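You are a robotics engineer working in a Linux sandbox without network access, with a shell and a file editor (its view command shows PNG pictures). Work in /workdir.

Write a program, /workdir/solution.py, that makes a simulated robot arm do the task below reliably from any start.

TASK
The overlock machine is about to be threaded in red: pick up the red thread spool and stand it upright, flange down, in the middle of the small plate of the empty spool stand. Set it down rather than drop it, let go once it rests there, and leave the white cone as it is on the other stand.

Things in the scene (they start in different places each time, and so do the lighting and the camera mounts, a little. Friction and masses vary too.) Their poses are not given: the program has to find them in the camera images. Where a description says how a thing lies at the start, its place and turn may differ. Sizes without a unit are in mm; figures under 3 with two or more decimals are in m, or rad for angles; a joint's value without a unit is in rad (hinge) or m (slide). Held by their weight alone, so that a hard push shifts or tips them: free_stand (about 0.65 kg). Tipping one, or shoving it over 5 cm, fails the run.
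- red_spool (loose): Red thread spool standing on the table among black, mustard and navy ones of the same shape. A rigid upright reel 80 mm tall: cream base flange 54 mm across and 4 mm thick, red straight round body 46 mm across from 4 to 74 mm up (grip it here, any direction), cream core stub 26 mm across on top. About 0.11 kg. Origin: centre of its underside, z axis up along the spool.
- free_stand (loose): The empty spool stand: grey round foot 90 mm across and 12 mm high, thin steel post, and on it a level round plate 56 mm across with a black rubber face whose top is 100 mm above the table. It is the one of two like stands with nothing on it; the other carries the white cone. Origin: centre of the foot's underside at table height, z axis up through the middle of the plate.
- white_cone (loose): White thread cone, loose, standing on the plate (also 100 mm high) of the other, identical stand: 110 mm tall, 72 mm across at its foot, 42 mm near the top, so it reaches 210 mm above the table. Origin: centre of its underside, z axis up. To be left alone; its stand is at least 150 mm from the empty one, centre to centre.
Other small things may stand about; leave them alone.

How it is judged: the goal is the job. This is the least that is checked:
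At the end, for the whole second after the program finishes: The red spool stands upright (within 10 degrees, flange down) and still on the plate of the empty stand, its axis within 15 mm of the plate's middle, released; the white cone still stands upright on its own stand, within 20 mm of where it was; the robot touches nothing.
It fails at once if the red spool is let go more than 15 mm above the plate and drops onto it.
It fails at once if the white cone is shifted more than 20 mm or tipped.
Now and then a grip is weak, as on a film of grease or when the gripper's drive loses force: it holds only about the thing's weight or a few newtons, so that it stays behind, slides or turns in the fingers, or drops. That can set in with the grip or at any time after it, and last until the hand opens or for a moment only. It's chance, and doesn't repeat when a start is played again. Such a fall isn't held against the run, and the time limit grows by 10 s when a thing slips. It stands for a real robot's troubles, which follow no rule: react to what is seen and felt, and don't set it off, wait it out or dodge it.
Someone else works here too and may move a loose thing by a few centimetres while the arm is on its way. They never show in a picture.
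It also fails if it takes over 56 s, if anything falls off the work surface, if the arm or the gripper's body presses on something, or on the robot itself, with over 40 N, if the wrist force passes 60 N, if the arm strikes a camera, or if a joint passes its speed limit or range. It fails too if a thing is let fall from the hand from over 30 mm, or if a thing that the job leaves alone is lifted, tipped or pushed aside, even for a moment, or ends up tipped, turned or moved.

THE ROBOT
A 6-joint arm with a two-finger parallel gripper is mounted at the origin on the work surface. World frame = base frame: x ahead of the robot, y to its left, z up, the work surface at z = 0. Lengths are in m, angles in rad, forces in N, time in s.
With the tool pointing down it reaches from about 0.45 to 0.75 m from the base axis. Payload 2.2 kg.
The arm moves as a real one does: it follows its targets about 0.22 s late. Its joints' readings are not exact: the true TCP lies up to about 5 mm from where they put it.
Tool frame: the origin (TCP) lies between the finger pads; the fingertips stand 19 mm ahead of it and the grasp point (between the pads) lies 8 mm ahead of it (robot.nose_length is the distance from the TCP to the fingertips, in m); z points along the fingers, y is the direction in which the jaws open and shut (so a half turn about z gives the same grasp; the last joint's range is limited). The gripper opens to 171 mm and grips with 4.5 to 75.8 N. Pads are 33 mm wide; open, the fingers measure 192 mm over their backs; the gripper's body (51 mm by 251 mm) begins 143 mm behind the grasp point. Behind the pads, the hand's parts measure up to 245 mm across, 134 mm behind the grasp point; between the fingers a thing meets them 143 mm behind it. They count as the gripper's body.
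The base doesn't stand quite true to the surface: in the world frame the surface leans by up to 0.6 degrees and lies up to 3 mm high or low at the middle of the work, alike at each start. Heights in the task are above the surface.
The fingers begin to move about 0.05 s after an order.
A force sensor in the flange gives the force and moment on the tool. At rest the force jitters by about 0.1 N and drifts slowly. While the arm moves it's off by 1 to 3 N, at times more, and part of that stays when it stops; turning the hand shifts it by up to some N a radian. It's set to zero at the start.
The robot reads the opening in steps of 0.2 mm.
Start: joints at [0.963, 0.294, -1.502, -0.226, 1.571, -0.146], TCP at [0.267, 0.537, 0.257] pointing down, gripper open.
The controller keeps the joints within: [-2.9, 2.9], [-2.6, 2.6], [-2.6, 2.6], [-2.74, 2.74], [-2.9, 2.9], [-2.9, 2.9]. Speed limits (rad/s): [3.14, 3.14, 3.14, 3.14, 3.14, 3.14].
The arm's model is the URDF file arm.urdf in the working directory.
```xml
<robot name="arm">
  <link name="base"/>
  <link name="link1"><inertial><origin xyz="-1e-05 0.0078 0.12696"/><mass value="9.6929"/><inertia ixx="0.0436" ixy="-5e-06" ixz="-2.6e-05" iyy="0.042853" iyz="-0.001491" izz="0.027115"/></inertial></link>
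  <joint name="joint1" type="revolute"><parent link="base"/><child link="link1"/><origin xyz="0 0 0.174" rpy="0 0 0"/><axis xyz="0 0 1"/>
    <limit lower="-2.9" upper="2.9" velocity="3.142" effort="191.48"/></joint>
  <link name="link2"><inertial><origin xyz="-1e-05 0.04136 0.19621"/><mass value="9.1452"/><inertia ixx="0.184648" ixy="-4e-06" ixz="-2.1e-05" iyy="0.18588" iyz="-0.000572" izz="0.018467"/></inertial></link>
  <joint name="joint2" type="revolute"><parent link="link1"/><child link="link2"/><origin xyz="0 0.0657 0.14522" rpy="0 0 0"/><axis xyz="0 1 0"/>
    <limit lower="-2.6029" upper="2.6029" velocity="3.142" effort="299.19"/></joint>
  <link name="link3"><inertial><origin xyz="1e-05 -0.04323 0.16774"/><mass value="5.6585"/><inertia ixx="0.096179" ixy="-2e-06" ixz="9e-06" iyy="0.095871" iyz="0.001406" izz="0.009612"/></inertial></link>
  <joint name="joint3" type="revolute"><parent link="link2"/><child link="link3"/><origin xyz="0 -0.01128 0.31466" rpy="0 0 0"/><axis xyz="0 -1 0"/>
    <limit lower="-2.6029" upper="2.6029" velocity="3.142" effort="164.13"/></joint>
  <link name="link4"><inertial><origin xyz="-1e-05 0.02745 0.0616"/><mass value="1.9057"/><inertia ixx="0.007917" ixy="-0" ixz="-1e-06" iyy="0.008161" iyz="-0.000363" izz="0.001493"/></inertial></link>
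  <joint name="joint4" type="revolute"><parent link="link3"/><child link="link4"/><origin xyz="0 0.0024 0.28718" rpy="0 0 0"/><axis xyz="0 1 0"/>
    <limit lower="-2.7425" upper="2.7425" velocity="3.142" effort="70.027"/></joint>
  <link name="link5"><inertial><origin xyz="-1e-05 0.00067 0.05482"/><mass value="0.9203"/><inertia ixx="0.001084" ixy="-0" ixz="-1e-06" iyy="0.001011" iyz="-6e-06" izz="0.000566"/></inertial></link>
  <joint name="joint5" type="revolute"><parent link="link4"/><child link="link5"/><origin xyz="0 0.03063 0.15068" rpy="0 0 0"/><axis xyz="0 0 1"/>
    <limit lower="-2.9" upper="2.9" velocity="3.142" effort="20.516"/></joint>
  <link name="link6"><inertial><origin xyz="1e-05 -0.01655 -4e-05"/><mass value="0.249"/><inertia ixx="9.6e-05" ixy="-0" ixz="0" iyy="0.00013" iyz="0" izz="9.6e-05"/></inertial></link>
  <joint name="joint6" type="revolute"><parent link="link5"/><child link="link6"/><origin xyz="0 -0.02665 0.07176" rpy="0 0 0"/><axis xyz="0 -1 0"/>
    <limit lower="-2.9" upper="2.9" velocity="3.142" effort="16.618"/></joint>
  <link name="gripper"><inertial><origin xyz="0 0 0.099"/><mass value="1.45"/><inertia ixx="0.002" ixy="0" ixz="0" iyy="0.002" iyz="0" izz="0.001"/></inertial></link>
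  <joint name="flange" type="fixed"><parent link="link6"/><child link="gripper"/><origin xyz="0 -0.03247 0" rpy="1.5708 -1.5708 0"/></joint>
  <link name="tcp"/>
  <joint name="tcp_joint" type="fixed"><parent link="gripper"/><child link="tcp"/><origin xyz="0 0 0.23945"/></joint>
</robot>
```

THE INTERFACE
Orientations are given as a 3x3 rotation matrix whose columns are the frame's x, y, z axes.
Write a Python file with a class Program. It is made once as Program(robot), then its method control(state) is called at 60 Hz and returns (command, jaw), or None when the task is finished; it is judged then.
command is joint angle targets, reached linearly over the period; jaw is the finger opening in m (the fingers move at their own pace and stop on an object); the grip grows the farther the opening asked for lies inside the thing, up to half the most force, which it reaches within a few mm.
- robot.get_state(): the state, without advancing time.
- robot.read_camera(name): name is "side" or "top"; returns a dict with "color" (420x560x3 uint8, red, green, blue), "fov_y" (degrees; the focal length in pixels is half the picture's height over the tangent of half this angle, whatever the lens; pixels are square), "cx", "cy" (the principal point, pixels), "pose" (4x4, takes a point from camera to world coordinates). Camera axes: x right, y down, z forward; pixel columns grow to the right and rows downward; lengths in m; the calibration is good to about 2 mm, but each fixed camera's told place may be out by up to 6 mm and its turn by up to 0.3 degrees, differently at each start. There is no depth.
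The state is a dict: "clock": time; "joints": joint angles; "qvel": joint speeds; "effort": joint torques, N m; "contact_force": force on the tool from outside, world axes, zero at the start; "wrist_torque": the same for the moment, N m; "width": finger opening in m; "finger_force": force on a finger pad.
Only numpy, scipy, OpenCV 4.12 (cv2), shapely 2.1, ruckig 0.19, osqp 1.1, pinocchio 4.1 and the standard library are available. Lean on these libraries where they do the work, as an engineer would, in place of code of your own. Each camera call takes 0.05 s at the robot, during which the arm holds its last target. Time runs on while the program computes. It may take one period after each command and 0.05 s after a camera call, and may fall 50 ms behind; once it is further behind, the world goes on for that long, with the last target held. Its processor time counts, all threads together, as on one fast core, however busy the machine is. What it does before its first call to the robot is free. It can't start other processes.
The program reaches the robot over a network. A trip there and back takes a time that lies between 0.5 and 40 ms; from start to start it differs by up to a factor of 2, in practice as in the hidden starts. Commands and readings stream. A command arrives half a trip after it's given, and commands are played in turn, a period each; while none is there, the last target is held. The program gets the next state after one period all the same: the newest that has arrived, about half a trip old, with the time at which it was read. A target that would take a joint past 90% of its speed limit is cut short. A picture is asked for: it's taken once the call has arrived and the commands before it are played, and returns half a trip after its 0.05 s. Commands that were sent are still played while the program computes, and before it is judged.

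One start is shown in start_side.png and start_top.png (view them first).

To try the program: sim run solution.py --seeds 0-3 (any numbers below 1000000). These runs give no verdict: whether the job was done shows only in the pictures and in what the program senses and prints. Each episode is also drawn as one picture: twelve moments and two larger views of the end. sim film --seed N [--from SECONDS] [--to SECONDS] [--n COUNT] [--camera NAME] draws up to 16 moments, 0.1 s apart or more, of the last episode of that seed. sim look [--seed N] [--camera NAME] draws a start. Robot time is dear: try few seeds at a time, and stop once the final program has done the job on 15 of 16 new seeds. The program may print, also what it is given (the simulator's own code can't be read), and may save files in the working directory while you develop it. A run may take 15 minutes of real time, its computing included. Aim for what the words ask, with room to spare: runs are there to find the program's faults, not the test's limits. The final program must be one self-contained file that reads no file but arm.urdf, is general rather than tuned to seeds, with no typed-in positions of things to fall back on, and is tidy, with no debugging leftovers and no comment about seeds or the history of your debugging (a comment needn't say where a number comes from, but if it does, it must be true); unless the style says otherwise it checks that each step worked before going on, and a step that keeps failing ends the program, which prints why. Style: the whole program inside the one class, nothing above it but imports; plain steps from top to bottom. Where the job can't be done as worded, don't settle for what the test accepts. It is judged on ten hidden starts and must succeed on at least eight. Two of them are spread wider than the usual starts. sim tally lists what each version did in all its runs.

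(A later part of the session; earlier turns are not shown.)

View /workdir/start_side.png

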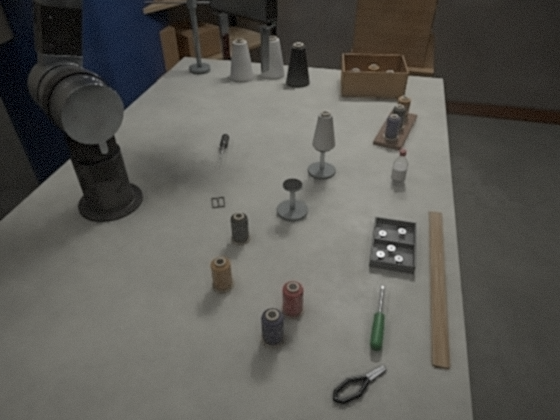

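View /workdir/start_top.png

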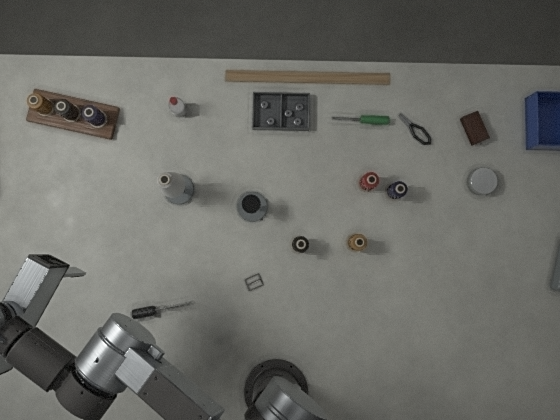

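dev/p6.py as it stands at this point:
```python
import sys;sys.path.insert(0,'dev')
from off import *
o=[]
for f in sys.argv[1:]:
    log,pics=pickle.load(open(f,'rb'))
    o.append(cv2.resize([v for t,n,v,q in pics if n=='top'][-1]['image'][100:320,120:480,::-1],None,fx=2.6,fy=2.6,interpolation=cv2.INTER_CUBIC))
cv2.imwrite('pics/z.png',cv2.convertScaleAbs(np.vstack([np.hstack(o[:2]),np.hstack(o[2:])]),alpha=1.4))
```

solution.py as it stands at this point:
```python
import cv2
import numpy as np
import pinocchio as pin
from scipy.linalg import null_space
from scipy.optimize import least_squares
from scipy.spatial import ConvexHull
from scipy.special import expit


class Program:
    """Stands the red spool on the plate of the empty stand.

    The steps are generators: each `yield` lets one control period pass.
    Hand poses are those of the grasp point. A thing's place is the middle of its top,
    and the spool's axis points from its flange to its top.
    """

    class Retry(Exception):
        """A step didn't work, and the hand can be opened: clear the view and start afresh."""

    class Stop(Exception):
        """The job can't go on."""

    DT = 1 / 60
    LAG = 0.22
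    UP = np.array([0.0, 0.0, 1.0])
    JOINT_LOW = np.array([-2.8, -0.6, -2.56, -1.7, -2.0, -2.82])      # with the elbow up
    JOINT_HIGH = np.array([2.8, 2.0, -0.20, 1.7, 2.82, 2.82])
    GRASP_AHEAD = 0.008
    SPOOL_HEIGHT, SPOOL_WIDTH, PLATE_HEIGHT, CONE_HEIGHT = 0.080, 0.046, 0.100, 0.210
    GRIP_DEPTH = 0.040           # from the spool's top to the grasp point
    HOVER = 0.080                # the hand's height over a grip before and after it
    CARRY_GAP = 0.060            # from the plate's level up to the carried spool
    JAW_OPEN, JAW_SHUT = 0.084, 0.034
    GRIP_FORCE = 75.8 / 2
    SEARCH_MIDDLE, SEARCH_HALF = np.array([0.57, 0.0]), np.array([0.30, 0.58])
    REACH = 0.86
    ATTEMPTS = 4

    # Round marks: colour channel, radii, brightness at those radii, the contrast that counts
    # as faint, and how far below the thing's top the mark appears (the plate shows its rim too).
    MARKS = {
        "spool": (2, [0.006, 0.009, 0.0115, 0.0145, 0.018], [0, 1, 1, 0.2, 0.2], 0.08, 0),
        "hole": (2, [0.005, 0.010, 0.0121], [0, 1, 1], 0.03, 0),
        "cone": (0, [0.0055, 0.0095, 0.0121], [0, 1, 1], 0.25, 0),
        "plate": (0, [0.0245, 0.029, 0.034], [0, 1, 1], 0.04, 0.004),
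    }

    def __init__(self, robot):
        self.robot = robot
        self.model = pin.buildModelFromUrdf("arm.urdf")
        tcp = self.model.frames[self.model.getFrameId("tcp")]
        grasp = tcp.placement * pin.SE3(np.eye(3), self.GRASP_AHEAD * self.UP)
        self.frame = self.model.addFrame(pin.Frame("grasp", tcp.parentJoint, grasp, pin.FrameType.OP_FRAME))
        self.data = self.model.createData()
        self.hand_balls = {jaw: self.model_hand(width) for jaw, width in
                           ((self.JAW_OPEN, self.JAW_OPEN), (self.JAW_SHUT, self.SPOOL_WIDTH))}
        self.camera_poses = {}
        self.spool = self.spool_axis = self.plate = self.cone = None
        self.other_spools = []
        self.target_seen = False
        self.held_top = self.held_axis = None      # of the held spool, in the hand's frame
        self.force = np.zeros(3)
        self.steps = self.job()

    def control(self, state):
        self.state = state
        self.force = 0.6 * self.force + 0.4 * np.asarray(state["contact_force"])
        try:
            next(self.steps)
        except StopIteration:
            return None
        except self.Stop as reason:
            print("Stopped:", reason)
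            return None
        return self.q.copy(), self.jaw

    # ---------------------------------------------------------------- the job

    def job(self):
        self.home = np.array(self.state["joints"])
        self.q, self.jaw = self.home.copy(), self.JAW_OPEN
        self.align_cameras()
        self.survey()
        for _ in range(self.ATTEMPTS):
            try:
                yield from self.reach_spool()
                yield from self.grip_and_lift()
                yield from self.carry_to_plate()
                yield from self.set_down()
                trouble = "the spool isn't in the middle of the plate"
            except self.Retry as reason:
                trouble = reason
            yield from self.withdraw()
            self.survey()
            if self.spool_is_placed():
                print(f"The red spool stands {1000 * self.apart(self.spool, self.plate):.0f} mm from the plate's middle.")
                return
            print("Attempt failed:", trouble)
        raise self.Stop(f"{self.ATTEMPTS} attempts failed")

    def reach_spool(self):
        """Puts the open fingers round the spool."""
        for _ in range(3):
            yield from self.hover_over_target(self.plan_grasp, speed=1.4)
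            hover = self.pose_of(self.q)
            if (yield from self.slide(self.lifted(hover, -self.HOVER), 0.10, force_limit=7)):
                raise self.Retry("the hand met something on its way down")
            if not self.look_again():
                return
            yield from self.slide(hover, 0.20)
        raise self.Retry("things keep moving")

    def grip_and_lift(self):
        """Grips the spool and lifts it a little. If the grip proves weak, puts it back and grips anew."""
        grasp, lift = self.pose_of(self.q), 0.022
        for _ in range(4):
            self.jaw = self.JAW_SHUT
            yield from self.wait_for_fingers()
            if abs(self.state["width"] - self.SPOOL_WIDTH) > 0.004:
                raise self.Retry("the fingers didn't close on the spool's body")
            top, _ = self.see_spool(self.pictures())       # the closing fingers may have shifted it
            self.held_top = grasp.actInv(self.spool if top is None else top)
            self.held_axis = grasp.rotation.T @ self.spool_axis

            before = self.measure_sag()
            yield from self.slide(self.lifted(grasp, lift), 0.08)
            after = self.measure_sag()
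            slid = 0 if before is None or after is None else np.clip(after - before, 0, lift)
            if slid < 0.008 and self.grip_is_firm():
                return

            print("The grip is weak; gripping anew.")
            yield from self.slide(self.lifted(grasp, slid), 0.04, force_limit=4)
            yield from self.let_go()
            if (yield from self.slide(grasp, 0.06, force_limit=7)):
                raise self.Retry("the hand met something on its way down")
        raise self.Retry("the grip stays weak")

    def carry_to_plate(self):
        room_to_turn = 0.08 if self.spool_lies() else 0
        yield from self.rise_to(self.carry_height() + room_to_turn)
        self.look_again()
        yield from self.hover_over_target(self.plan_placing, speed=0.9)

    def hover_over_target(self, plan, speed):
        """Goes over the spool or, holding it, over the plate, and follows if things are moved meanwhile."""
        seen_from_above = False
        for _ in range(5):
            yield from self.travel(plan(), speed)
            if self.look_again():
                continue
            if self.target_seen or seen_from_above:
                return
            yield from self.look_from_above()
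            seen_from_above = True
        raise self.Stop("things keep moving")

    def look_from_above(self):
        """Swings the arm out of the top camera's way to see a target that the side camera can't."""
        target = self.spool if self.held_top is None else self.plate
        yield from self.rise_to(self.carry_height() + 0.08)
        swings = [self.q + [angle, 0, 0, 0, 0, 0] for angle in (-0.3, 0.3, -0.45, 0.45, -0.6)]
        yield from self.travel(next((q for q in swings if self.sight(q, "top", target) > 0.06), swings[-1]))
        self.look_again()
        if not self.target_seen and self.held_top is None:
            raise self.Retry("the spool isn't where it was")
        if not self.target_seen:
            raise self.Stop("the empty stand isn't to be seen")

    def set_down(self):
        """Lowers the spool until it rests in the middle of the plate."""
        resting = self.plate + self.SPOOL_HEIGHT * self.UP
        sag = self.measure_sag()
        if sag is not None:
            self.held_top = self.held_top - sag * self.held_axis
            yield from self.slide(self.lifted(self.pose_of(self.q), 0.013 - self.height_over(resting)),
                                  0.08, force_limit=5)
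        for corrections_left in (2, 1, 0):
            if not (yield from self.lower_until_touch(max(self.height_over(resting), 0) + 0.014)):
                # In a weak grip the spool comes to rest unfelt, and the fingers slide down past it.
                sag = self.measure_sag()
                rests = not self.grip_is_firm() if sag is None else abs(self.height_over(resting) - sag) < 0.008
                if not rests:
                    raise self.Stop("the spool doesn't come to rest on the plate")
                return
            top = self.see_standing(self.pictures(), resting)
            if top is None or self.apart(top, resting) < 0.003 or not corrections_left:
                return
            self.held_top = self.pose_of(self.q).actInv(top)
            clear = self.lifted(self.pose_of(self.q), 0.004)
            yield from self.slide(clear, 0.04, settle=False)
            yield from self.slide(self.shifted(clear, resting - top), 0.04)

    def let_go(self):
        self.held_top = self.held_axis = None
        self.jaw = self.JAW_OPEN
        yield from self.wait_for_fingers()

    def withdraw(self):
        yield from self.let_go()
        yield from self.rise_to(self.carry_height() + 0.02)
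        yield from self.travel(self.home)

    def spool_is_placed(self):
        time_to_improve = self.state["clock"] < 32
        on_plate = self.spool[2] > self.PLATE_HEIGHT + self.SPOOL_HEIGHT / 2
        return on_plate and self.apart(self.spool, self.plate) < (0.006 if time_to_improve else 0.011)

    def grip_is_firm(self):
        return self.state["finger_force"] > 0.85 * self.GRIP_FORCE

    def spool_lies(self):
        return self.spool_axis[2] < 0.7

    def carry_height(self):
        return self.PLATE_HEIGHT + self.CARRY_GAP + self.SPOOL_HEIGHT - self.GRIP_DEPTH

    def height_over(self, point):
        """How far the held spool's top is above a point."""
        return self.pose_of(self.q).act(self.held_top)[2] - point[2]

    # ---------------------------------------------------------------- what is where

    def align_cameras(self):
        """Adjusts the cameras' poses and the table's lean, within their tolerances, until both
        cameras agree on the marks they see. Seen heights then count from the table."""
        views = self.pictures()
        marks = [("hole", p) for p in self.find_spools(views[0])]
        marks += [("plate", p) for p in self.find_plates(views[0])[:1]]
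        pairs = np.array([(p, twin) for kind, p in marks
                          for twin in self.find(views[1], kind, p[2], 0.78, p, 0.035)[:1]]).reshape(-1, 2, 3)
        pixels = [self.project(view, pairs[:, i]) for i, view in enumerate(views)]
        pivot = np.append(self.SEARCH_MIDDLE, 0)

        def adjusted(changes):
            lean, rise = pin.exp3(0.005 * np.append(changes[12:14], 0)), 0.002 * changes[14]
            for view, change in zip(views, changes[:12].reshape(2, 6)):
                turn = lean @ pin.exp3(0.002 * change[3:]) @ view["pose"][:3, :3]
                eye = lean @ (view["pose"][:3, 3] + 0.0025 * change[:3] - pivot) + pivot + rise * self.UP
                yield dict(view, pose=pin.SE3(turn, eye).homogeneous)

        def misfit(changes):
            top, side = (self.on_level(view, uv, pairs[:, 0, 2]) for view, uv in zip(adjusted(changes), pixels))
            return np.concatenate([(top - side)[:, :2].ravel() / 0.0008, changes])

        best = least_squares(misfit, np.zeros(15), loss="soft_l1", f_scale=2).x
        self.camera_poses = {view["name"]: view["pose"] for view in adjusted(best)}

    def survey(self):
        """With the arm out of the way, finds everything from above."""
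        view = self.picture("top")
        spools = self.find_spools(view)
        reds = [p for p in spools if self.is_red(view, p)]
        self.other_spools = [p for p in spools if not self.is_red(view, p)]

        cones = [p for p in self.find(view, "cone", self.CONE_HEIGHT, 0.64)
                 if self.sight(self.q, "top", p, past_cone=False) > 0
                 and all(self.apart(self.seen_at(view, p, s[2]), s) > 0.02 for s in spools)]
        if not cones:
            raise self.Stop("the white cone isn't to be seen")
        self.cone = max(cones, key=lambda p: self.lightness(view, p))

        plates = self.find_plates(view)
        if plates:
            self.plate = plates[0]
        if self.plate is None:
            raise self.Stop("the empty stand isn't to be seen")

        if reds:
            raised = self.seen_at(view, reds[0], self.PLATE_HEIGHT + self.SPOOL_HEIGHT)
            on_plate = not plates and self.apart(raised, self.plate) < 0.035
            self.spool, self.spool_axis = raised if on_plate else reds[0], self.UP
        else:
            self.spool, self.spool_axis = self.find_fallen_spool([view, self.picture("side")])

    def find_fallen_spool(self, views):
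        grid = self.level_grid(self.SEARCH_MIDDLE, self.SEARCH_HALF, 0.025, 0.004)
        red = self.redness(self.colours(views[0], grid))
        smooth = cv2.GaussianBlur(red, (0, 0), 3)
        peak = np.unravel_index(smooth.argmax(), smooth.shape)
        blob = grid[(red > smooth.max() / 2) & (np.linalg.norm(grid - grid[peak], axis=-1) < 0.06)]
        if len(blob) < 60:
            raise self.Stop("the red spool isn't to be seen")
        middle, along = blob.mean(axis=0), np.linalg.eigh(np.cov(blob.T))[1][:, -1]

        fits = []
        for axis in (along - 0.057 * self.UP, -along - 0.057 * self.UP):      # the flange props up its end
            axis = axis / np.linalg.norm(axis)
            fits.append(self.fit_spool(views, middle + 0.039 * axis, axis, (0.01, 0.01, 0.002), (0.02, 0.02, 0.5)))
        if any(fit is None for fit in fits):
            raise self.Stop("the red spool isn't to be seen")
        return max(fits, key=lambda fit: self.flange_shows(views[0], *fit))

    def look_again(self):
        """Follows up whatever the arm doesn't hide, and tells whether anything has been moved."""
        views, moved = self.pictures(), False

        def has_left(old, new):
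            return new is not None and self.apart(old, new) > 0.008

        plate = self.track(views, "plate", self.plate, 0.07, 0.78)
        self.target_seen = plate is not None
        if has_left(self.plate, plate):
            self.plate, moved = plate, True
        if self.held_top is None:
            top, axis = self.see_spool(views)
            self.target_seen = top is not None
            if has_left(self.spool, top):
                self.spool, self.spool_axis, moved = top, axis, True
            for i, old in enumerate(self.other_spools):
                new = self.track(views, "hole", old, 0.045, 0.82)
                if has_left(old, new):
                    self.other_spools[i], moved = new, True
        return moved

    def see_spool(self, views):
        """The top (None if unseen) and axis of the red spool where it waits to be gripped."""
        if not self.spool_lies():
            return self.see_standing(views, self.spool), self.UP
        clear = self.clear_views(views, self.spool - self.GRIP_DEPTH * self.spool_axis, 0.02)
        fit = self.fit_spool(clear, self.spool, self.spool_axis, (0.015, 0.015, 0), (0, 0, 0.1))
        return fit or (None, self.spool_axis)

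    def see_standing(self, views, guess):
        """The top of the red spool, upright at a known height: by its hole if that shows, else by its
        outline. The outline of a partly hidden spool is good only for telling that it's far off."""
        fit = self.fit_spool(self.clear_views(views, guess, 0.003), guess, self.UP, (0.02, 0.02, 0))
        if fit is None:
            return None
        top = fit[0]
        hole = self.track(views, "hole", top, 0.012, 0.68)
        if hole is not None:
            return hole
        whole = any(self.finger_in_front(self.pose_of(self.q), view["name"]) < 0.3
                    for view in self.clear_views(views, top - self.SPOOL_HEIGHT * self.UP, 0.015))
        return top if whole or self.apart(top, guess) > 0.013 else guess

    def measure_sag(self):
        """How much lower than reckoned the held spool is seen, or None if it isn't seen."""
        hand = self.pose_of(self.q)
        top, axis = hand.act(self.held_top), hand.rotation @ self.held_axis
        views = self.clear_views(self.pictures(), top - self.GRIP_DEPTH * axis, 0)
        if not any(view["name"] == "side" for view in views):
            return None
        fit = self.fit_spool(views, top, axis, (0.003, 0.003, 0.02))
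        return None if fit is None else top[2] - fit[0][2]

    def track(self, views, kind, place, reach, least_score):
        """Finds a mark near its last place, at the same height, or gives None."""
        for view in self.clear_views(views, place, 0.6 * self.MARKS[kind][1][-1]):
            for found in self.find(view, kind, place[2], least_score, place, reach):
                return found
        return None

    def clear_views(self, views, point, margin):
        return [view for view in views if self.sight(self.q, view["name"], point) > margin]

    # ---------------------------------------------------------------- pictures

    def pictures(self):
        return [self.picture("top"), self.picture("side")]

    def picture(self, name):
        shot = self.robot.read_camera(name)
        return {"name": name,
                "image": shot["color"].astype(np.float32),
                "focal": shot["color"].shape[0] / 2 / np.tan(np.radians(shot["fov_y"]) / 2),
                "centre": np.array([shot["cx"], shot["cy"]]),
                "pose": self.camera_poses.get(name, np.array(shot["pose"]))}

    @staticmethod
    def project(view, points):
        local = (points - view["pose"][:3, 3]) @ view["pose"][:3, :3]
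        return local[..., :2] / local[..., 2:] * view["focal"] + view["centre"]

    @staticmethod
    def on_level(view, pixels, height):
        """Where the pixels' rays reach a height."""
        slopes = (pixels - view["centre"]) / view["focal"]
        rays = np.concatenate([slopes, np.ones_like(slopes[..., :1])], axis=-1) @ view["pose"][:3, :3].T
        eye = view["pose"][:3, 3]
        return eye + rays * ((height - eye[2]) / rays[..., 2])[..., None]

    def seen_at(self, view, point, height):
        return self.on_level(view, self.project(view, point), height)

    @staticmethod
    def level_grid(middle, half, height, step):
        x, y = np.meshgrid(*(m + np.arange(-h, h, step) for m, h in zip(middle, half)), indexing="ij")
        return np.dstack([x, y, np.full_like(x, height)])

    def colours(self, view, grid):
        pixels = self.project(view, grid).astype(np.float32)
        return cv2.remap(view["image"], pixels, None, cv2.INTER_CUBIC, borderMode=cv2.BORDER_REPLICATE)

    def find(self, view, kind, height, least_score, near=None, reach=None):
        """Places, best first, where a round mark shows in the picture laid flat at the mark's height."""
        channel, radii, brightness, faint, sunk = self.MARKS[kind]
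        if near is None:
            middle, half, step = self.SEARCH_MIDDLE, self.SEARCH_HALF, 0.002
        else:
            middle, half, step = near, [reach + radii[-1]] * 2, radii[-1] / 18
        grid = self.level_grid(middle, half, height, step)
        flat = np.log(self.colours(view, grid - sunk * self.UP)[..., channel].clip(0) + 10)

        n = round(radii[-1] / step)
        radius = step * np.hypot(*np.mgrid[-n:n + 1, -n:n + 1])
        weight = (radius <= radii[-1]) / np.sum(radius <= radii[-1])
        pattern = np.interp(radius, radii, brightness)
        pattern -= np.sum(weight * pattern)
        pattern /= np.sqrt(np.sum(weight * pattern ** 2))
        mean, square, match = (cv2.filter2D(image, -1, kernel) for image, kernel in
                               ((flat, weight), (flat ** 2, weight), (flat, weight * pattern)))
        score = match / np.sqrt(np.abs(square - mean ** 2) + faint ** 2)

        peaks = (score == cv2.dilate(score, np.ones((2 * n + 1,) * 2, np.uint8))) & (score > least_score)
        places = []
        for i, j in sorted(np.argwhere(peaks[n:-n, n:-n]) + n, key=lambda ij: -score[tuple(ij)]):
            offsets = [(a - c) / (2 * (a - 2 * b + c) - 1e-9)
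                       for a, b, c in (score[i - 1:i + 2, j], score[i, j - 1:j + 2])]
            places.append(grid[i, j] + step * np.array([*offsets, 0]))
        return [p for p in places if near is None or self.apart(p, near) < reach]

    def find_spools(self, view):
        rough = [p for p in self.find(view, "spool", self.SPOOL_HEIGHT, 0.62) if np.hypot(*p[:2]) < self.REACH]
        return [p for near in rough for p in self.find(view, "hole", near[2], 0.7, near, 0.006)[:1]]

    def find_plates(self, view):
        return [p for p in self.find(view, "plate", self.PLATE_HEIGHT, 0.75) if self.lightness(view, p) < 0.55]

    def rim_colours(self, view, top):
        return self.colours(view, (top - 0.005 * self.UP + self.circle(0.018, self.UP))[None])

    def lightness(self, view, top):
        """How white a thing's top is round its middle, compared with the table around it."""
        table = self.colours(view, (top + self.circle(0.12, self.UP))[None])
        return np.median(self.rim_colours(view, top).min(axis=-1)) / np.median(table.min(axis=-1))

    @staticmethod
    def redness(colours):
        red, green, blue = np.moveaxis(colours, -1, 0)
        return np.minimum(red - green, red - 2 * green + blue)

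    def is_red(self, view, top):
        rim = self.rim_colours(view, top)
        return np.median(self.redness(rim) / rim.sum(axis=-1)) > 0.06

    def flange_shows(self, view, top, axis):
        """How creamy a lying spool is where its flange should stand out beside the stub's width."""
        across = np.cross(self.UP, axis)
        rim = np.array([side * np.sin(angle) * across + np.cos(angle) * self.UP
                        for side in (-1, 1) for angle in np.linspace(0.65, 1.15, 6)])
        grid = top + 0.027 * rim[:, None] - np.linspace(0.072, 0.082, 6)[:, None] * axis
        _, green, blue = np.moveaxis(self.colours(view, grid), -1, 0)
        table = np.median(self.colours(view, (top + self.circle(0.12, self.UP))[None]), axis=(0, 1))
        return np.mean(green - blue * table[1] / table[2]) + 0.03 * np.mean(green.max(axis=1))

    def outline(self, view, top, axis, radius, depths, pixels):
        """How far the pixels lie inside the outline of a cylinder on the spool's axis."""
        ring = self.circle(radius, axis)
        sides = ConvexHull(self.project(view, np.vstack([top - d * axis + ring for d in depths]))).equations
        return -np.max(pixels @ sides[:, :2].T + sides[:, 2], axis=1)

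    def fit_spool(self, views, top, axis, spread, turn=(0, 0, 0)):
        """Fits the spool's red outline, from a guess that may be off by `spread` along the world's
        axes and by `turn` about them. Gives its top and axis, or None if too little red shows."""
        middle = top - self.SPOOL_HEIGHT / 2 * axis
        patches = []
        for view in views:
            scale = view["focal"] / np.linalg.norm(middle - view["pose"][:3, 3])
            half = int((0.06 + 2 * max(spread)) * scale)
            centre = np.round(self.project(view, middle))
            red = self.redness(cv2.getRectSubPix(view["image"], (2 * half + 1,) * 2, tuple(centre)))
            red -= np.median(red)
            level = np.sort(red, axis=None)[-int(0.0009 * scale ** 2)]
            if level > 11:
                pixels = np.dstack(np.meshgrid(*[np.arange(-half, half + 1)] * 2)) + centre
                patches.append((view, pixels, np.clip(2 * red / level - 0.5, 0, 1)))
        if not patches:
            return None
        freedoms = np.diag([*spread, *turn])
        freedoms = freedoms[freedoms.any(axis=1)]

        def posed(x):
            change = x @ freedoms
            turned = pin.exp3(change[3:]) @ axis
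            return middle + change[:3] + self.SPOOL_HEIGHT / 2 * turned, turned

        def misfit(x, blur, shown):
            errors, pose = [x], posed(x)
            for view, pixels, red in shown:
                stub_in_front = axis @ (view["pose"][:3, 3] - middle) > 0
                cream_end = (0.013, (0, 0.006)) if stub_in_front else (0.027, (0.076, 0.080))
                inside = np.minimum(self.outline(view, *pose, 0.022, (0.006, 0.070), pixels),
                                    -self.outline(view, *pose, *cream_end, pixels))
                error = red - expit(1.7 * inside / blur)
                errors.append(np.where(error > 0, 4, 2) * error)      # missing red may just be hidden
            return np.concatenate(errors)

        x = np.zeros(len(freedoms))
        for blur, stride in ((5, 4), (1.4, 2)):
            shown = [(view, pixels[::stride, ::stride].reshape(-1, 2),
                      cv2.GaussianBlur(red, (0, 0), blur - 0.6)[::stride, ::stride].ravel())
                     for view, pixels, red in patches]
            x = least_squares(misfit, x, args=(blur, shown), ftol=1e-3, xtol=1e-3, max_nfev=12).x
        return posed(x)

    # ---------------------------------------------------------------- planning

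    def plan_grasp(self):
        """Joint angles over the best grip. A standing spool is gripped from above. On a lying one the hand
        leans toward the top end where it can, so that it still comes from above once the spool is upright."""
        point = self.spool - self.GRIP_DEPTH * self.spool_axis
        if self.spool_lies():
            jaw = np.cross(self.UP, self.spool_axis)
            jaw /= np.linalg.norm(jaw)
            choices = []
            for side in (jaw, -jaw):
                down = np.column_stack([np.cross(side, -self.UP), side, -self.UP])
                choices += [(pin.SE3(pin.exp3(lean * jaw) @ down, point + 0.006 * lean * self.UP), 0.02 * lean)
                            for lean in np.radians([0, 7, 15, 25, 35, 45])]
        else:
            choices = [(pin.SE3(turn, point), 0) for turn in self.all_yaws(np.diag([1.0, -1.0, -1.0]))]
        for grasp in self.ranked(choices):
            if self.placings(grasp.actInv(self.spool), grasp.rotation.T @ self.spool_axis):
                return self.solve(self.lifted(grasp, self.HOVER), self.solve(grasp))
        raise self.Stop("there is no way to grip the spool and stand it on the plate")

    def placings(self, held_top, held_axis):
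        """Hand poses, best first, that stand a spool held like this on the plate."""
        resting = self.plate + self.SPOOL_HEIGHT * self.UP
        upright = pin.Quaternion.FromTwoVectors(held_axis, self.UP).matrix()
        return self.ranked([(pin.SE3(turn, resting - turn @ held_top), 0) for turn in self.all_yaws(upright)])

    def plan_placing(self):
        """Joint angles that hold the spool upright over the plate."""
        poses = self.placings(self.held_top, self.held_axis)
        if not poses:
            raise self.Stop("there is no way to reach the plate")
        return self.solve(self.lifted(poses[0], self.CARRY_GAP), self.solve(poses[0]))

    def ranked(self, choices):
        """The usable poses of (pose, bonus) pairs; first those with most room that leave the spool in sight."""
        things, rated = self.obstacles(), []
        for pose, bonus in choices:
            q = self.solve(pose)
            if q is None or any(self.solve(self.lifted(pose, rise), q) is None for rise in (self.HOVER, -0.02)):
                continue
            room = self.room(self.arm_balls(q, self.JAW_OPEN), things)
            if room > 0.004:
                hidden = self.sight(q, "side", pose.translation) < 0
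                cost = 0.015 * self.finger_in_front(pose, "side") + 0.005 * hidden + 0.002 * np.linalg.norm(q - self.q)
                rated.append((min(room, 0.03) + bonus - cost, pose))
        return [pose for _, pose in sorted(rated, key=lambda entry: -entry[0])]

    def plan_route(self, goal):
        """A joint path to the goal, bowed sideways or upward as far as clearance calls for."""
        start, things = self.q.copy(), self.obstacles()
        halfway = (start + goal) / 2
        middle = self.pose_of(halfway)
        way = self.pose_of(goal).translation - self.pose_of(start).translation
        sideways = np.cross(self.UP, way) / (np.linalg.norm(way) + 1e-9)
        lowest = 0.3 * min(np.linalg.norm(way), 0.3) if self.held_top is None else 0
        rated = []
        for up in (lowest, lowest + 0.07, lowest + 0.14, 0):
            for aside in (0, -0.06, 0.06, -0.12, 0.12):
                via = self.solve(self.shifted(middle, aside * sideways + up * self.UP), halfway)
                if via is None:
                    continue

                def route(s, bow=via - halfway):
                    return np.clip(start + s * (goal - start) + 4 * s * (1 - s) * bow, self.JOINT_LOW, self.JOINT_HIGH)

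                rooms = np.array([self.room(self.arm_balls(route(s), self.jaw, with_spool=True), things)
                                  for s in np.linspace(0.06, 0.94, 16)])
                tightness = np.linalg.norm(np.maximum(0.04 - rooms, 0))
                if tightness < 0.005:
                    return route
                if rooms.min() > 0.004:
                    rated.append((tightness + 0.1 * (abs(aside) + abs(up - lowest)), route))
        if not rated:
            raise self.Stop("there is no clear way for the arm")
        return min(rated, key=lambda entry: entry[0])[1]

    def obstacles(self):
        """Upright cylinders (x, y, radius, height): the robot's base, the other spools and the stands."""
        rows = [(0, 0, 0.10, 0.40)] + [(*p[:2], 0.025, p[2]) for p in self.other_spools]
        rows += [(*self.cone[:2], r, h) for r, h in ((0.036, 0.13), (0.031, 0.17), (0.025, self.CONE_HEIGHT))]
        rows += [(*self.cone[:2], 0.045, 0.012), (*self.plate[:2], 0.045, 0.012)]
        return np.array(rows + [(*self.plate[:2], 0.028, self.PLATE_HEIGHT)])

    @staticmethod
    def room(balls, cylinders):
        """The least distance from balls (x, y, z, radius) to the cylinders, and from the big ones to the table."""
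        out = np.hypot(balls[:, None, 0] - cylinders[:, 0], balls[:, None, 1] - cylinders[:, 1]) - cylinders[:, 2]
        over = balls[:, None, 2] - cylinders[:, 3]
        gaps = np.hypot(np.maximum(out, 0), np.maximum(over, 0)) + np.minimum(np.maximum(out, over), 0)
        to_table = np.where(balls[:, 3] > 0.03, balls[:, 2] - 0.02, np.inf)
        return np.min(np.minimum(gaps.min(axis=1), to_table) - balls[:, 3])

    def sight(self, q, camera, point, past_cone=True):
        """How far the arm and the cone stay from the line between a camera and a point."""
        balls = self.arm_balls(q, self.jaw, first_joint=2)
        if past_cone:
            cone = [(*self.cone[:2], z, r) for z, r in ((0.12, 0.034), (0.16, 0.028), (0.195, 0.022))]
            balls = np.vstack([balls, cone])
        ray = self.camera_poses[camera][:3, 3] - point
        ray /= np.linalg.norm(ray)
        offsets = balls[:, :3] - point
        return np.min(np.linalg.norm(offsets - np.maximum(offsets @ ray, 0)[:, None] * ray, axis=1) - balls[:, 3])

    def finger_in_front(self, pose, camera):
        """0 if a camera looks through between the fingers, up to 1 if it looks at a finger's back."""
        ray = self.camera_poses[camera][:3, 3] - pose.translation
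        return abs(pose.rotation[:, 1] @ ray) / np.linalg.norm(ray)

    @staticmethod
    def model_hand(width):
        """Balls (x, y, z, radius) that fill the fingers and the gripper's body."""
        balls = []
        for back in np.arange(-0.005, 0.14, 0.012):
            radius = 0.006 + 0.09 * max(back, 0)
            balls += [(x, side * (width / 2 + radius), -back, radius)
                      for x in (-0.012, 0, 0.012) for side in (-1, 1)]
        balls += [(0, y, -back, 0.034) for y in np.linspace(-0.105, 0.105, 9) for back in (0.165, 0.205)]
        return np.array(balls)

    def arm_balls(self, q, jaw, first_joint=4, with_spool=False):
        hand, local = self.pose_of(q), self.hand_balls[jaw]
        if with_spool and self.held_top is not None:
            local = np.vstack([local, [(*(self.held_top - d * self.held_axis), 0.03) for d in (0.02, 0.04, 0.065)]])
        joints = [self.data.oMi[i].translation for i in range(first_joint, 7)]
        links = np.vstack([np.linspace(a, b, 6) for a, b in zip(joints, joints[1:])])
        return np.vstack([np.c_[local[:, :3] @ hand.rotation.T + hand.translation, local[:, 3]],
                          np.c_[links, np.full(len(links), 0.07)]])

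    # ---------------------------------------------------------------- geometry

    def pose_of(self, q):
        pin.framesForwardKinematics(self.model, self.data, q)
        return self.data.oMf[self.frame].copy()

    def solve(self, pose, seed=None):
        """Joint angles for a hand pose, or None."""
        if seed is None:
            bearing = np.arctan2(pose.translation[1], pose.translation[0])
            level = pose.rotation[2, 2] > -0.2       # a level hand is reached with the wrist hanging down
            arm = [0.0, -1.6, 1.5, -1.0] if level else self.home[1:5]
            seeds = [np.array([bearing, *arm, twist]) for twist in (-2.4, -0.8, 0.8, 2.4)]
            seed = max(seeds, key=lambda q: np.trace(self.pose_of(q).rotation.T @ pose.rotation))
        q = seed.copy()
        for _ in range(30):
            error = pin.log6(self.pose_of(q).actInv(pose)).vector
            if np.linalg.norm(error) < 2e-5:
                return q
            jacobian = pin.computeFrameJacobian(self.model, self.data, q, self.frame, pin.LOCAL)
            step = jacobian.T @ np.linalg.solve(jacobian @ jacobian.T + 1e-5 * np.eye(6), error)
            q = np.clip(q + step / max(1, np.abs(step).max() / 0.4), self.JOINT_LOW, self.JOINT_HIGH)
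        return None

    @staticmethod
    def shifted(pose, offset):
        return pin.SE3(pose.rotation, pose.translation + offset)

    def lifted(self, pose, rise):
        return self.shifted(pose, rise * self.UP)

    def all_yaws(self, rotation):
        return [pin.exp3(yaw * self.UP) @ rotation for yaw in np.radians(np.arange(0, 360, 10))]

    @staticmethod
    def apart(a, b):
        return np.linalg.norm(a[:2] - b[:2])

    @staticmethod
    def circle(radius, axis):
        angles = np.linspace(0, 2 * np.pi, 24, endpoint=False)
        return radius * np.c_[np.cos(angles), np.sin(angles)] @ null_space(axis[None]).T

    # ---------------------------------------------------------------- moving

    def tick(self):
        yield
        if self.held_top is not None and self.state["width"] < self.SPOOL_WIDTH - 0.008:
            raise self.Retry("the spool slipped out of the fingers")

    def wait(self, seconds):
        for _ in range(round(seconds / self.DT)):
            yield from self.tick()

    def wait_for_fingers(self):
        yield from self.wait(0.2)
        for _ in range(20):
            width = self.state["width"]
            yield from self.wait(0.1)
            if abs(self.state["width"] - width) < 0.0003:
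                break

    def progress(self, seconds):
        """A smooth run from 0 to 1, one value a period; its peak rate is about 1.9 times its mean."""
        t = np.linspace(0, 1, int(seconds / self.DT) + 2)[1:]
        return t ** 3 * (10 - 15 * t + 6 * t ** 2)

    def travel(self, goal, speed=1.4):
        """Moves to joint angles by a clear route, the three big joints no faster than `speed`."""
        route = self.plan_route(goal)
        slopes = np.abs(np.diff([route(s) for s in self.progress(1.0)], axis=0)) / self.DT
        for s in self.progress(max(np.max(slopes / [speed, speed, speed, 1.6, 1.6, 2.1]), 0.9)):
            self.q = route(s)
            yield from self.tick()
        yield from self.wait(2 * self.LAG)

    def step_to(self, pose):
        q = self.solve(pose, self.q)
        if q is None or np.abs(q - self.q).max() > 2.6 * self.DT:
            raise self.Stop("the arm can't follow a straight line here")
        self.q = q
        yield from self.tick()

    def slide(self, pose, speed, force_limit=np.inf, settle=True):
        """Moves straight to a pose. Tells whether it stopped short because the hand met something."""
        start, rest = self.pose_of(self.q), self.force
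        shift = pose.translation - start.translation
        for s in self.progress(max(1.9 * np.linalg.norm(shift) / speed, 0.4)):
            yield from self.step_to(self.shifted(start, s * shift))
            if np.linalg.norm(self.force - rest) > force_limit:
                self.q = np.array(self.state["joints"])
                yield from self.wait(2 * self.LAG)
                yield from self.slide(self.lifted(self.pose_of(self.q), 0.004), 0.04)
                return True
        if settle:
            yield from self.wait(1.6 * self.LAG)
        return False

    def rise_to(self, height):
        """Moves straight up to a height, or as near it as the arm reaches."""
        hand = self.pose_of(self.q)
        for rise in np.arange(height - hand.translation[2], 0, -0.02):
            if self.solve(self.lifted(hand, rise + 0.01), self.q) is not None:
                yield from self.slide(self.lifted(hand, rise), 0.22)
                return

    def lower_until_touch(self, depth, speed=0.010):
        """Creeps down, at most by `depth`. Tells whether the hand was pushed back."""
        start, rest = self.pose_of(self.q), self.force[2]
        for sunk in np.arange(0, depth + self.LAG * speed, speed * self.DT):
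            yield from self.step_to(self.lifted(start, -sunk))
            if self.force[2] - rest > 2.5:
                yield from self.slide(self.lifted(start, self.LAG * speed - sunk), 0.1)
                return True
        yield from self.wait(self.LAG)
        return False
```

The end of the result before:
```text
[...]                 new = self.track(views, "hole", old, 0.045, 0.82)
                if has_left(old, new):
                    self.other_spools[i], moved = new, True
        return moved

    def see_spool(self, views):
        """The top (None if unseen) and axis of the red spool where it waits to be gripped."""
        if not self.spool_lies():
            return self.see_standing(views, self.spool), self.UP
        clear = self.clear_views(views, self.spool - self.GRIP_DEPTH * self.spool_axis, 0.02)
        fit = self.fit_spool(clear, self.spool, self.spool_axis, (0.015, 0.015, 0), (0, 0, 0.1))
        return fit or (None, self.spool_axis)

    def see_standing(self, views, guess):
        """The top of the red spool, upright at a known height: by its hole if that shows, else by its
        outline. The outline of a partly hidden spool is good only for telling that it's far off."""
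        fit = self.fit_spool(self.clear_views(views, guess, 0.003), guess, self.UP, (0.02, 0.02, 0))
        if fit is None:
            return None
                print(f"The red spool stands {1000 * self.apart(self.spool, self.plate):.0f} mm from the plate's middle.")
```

```bash
cd /workdir; python3 - <<'E'
s=open('solution.py').read()
s=s.replace('''        plates = self.find_plates(view)
        if plates:''','''        plates = [p for p in self.find_plates(view) if self.plate is None or self.apart(p, self.plate) < 0.08]
        if plates:''')
s=s.replace('''                print(f"The red spool stands {1000 * self.apart(self.spool, self.plate):.0f} mm from the plate's middle.")''','''                offset = 1000 * self.apart(self.spool, self.plate)
                print(f"The red spool stands on the plate, {offset:.0f} mm from its middle.")''')
open('solution.py','w').write(s)
E
sed -n '330,$p' solution.py | grep -n "def \|#" | head -70; sim run solution.py --seeds 2000-2015
```

```text
11:    def measure_sag(self):
21:    def track(self, views, kind, place, reach, least_score):
28:    def clear_views(self, views, point, margin):
31:    # ---------------------------------------------------------------- pictures
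33:    def pictures(self):
36:    def picture(self, name):
45:    def project(view, points):
50:    def on_level(view, pixels, height):
57:    def seen_at(self, view, point, height):
61:    def level_grid(middle, half, height, step):
65:    def colours(self, view, grid):
69:    def find(self, view, kind, height, least_score, near=None, reach=None):
97:    def find_spools(self, view):
101:    def find_plates(self, view):
104:    def rim_colours(self, view, top):
107:    def lightness(self, view, top):
113:    def redness(colours):
117:    def is_red(self, view, top):
121:    def flange_shows(self, view, top, axis):
131:    def outline(self, view, top, axis, radius, depths, pixels):
137:    def fit_spool(self, views, top, axis, spread, turn=(0, 0, 0)):
157:        def posed(x):
162:        def misfit(x, blur, shown):
170:                errors.append(np.where(error > 0, 4, 2) * error)      # missing red may just be hidden
181:    # ---------------------------------------------------------------- planning
183:    def plan_grasp(self):
202:    def placings(self, held_top, held_axis):
208:    def plan_placing(self):
215:    def ranked(self, choices):
229:    def plan_route(self, goal):
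244:                def route(s, bow=via - halfway):
258:    def obstacles(self):
266:    def room(balls, cylinders):
274:    def sight(self, q, camera, point, past_cone=True):
285:    def finger_in_front(self, pose, camera):
291:    def model_hand(width):
301:    def arm_balls(self, q, jaw, first_joint=4, with_spool=False):
310:    # ---------------------------------------------------------------- geometry
312:    def pose_of(self, q):
316:    def solve(self, pose, seed=None):
320:            level = pose.rotation[2, 2] > -0.2       # a level hand is reached with the wrist hanging down
335:    def shifted(pose, offset):
338:    def lifted(self, pose, rise):
341:    def all_yaws(self, rotation):
345:    def apart(a, b):
349:    def circle(radius, axis):
353:    # ---------------------------------------------------------------- moving
355:    def tick(self):
360:    def wait(self, seconds):
364:    def wait_for_fingers(self):
372:    def progress(self, seconds):
377:    def travel(self, goal, speed=1.4):
386:    def step_to(self, pose):
393:    def slide(self, pose, speed, force_limit=np.inf, settle=True):
408:    def rise_to(self, height):
416:    def lower_until_touch(self, depth, speed=0.010):
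seed 2000: ran (20.54 s, 0.25 s of it while the program computed)
  peaks (forces smoothed over 0.04 s; joint_speed as a share of its limit): {'wrist_N': 8.84, 'joint_speed': 0.65}; upsets: ['red_spool was moved 18 mm at 1.6 s']
  printed:
    The red spool stands on the plate, 3 mm from its middle.
seed 2001: ran (22.15 s, 0.24 s of it while the program computed)
  peaks (forces smoothed over 0.04 s; joint_speed as a share of its limit): {'wrist_N': 10.43, 'joint_speed': 0.65}
  printed:
    The red spool stands on the plate, 1 mm from its middle.
seed 2002: ran (27.72 s, 0.24 s of it while the program computed)
  peaks (forces smoothed over 0.04 s; joint_speed as a share of its limit): {'wrist_N': 9.43, 'joint_speed': 0.65}
  printed:
    The red spool stands on the plate, 2 mm from its middle.
seed 2003: ran (30.15 s, 0.23 s of it while the program computed)
  peaks (forces smoothed over 0.04 s; joint_speed as a share of its limit): {'wrist_N': 7.6, 'joint_speed': 0.65}
  printed:
    The grip is weak; gripping anew.
    The red spool stands on the plate, 3 mm from its middle.
seed 2004: ran (24.37 s, 0.28 s of it while the program computed)
  peaks (forces smoothed over 0.04 s; joint_speed as a share of its limit): {'wrist_N': 9.41, 'joint_speed': 0.64}; upsets: ['red_spool was moved 35 mm at 2.1 s']
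  printed:
    The red spool stands on the plate, 1 mm from its middle.
seed 2005: ran (21.51 s, 0.23 s of it while the program computed)
  peaks (forces smoothed over 0.04 s; joint_speed as a share of its limit): {'wrist_N': 11.17, 'joint_speed': 0.64}; upsets: ['red_spool was moved 27 mm at 2.1 s']
  printed:
    The red spool stands on the plate, 3 mm from its middle.
seed 2006: ran (24.52 s, 0.3 s of it while the program computed)
  peaks (forces smoothed over 0.04 s; joint_speed as a share of its limit): {'wrist_N': 11.36, 'joint_speed': 0.63}; upsets: ['red_spool was moved 24 mm at 1.9 s']
  printed:
    The red spool stands on the plate, 4 mm from its middle.
seed 2007: ran (21.91 s, 0.23 s of it while the program computed)
  peaks (forces smoothed over 0.04 s; joint_speed as a share of its limit): {'wrist_N': 11.26, 'joint_speed': 0.64}; upsets: ['red_spool was moved 34 mm at 2.1 s']
  printed:
    The red spool stands on the plate, 2 mm from its middle.
seed 2008: ran (28.65 s, 0.25 s of it while the program computed)
  peaks (forces smoothed over 0.04 s; joint_speed as a share of its limit): {'wrist_N': 9.82, 'joint_speed': 0.64}
  printed:
    The grip is weak; gripping anew.
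    The red spool stands on the plate, 1 mm from its middle.
seed 2009: ran (20.83 s, 0.23 s of it while the program computed)
  peaks (forces smoothed over 0.04 s; joint_speed as a share of its limit): {'wrist_N': 11.57, 'joint_speed': 0.64}; upsets: ['red_spool was moved 31 mm at 1.8 s']
  printed:
    The red spool stands on the plate, 2 mm from its middle.
seed 2010: ran (21.27 s, 0.23 s of it while the program computed)
  peaks (forces smoothed over 0.04 s; joint_speed as a share of its limit): {'wrist_N': 10.69, 'joint_speed': 0.63}
  printed:
    The red spool stands on the plate, 1 mm from its middle.
seed 2011: ran (22.01 s, 0.23 s of it while the program computed)
  peaks (forces smoothed over 0.04 s; joint_speed as a share of its limit): {'wrist_N': 9.06, 'joint_speed': 0.6}; upsets: ['red_spool was moved 30 mm at 2.1 s']
  printed:
    The red spool stands on the plate, 1 mm from its middle.
seed 2012: ran (20.07 s, 0.27 s of it while the program computed)
  peaks (forces smoothed over 0.04 s; joint_speed as a share of its limit): {'wrist_N': 11.75, 'joint_speed': 0.59}
  printed:
    The red spool stands on the plate, 2 mm from its middle.
seed 2013: ran (29.27 s, 0.21 s of it while the program computed)
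  peaks (forces smoothed over 0.04 s; joint_speed as a share of its limit): {'wrist_N': 11.01, 'joint_speed': 0.64}; upsets: ['red_spool was moved 24 mm at 2.2 s']
  printed:
    The red spool stands on the plate, 1 mm from its middle.
seed 2014: ran (20.48 s, 0.26 s of it while the program computed)
  peaks (forces smoothed over 0.04 s; joint_speed as a share of its limit): {'wrist_N': 9.22, 'joint_speed': 0.64}; upsets: ['red_spool was moved 28 mm at 1.6 s']
  printed:
    The red spool stands on the plate, 1 mm from its middle.
seed 2015: ran (24.46 s, 0.31 s of it while the program computed)
  peaks (forces smoothed over 0.04 s; joint_speed as a share of its limit): {'wrist_N': 9.73, 'joint_speed': 0.64}; upsets: ['red_spool was moved 31 mm at 1.9 s']
  printed:
    The red spool stands on the plate, 3 mm from its middle.
seed 2000 drawn, picture: /workdir/pics/film_67_2000.png
seed 2001 drawn, picture: /workdir/pics/film_67_2001.png
seed 2002 drawn, picture: /workdir/pics/film_67_2002.png
seed 2003 drawn, picture: /workdir/pics/film_67_2003.png
seed 2004 drawn, picture: /workdir/pics/film_67_2004.png
seed 2005 drawn, picture: /workdir/pics/film_67_2005.png
seed 2006 drawn, picture: /workdir/pics/film_67_2006.png
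seed 2007 drawn, picture: /workdir/pics/film_67_2007.png
seed 2008 drawn, picture: /workdir/pics/film_67_2008.png
seed 2009 drawn, picture: /workdir/pics/film_67_2009.png
seed 2010 drawn, picture: /workdir/pics/film_67_2010.png
seed 2011 drawn, picture: /workdir/pics/film_67_2011.png
seed 2012 drawn, picture: /workdir/pics/film_67_2012.png
seed 2013 drawn, picture: /workdir/pics/film_67_2013.png
seed 2014 drawn, picture: /workdir/pics/film_67_2014.png
seed 2015 drawn, picture: /workdir/pics/film_67_2015.png
16 run
```

```bash
cd /workdir; python3 - <<'E'
import cv2,numpy as np
o=[]
for s in range(2000,2016):
    im=cv2.imread(f'pics/film_67_{s}.png');a=cv2.resize(im[0:225,0:300][45:205,95:255],None,fx=1.5,fy=1.5);b=im[675:,600:][90:410,190:510]
    o.append(cv2.putText(np.hstack([cv2.resize(a,(200,200))[:, :].repeat(1,0).copy().tolist() and cv2.copyMakeBorder(cv2.resize(a,(200,200)),0,120,0,0,0),b]),str(s),(10,260),0,.9,(0,255,0),2))
cv2.imwrite('pics/z.png',cv2.convertScaleAbs(np.vstack([np.hstack(o[i:i+4]) for i in range(0,16,4)]),alpha=1.3))
E
sim tally | tail -15
```

View /workdir/pics/z.png

```text
version 1, dev/capture.py: 12 runs, on seeds 0-11; peak wrist force 0 N, highest fall 0 mm, largest shift of a thing to be left alone 0 mm
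version 2, dev/logged.py: 2 runs, on seeds 0-1; peak wrist force 10 N, highest fall 0 mm, largest shift of a thing to be left alone 0 mm
version 3, dev/logged.py: 4 runs, on seeds 2-5; peak wrist force 4 N, highest fall 130 mm, largest shift of a thing to be left alone 27 mm
version 4, dev/logged.py: 4 runs, on seeds 2-5; peak wrist force 57 N, highest fall 140 mm, largest shift of a thing to be left alone 13 mm
version 5, dev/logged.py: 8 runs, on seeds 100-107; peak wrist force 12 N, highest fall 0 mm, largest shift of a thing to be left alone 0 mm
version 6, dev/logged.py: 2 runs, on seeds 103,105; peak wrist force 11 N, highest fall 0 mm, largest shift of a thing to be left alone 0 mm
version 7, dev/logged.py: 8 runs, on seeds 105,108-114; peak wrist force 12 N, highest fall 0 mm, largest shift of a thing to be left alone 0 mm
version 8, dev/logged.py: 4 runs, on seeds 109,112,115-116; peak wrist force 10 N, highest fall 0 mm, largest shift of a thing to be left alone 0 mm
version 9, dev/logged.py: 1 runs, on seeds 117; peak wrist force 13 N, highest fall 0 mm, largest shift of a thing to be left alone 0 mm
version 10, dev/logged.py: 6 runs, on seeds 120-125; peak wrist force 25 N, highest fall 64 mm, largest shift of a thing to be left alone 0 mm
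version 11, solution.py as it stands: 16 runs, on seeds 2000-2015; peak wrist force 12 N, highest fall 1 mm, largest shift of a thing to be left alone 0 mm
```

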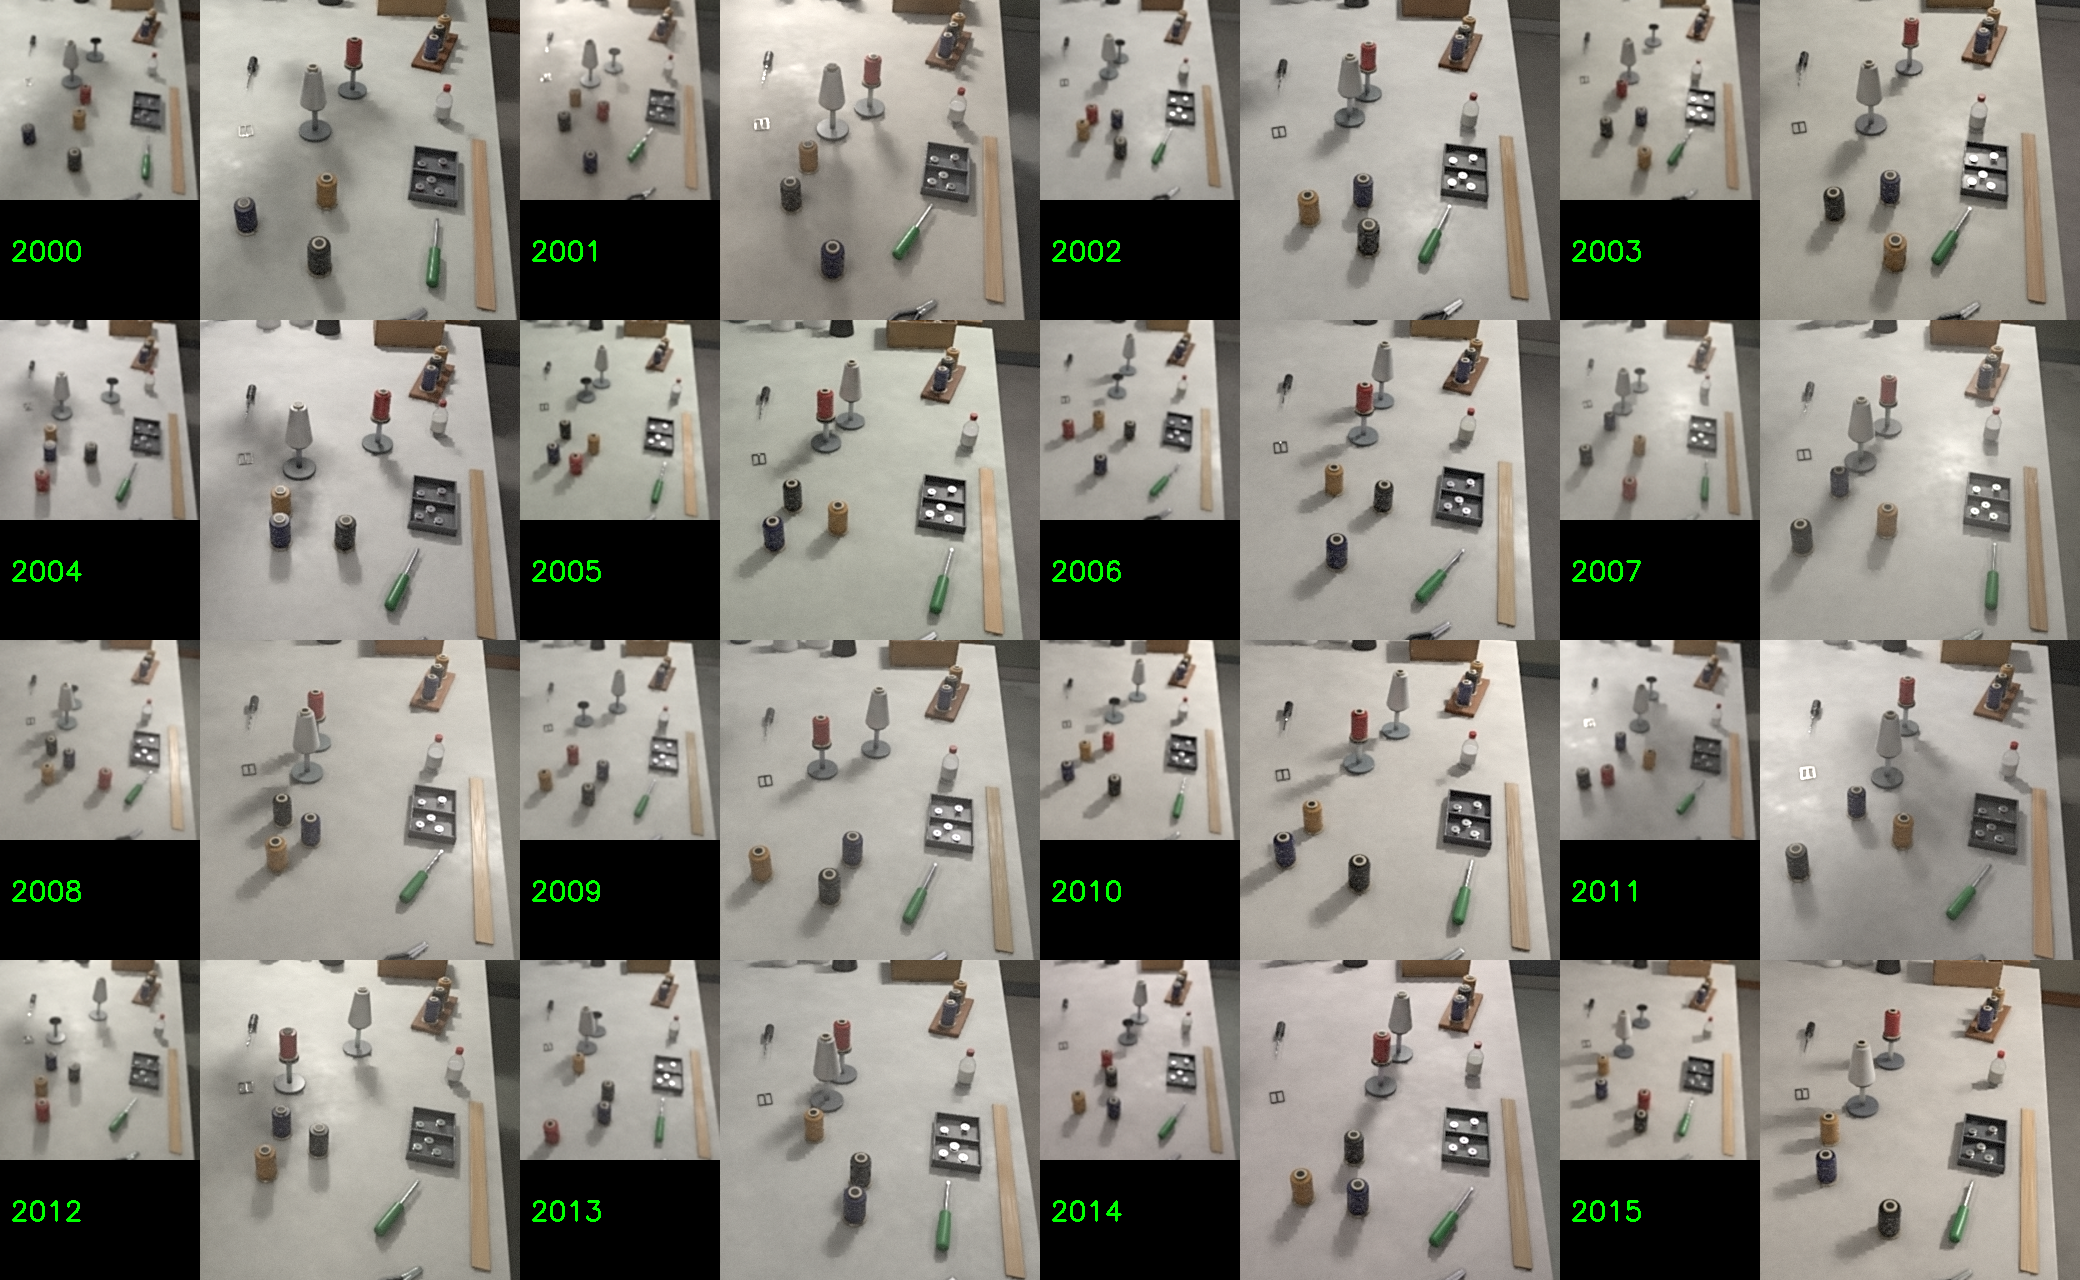

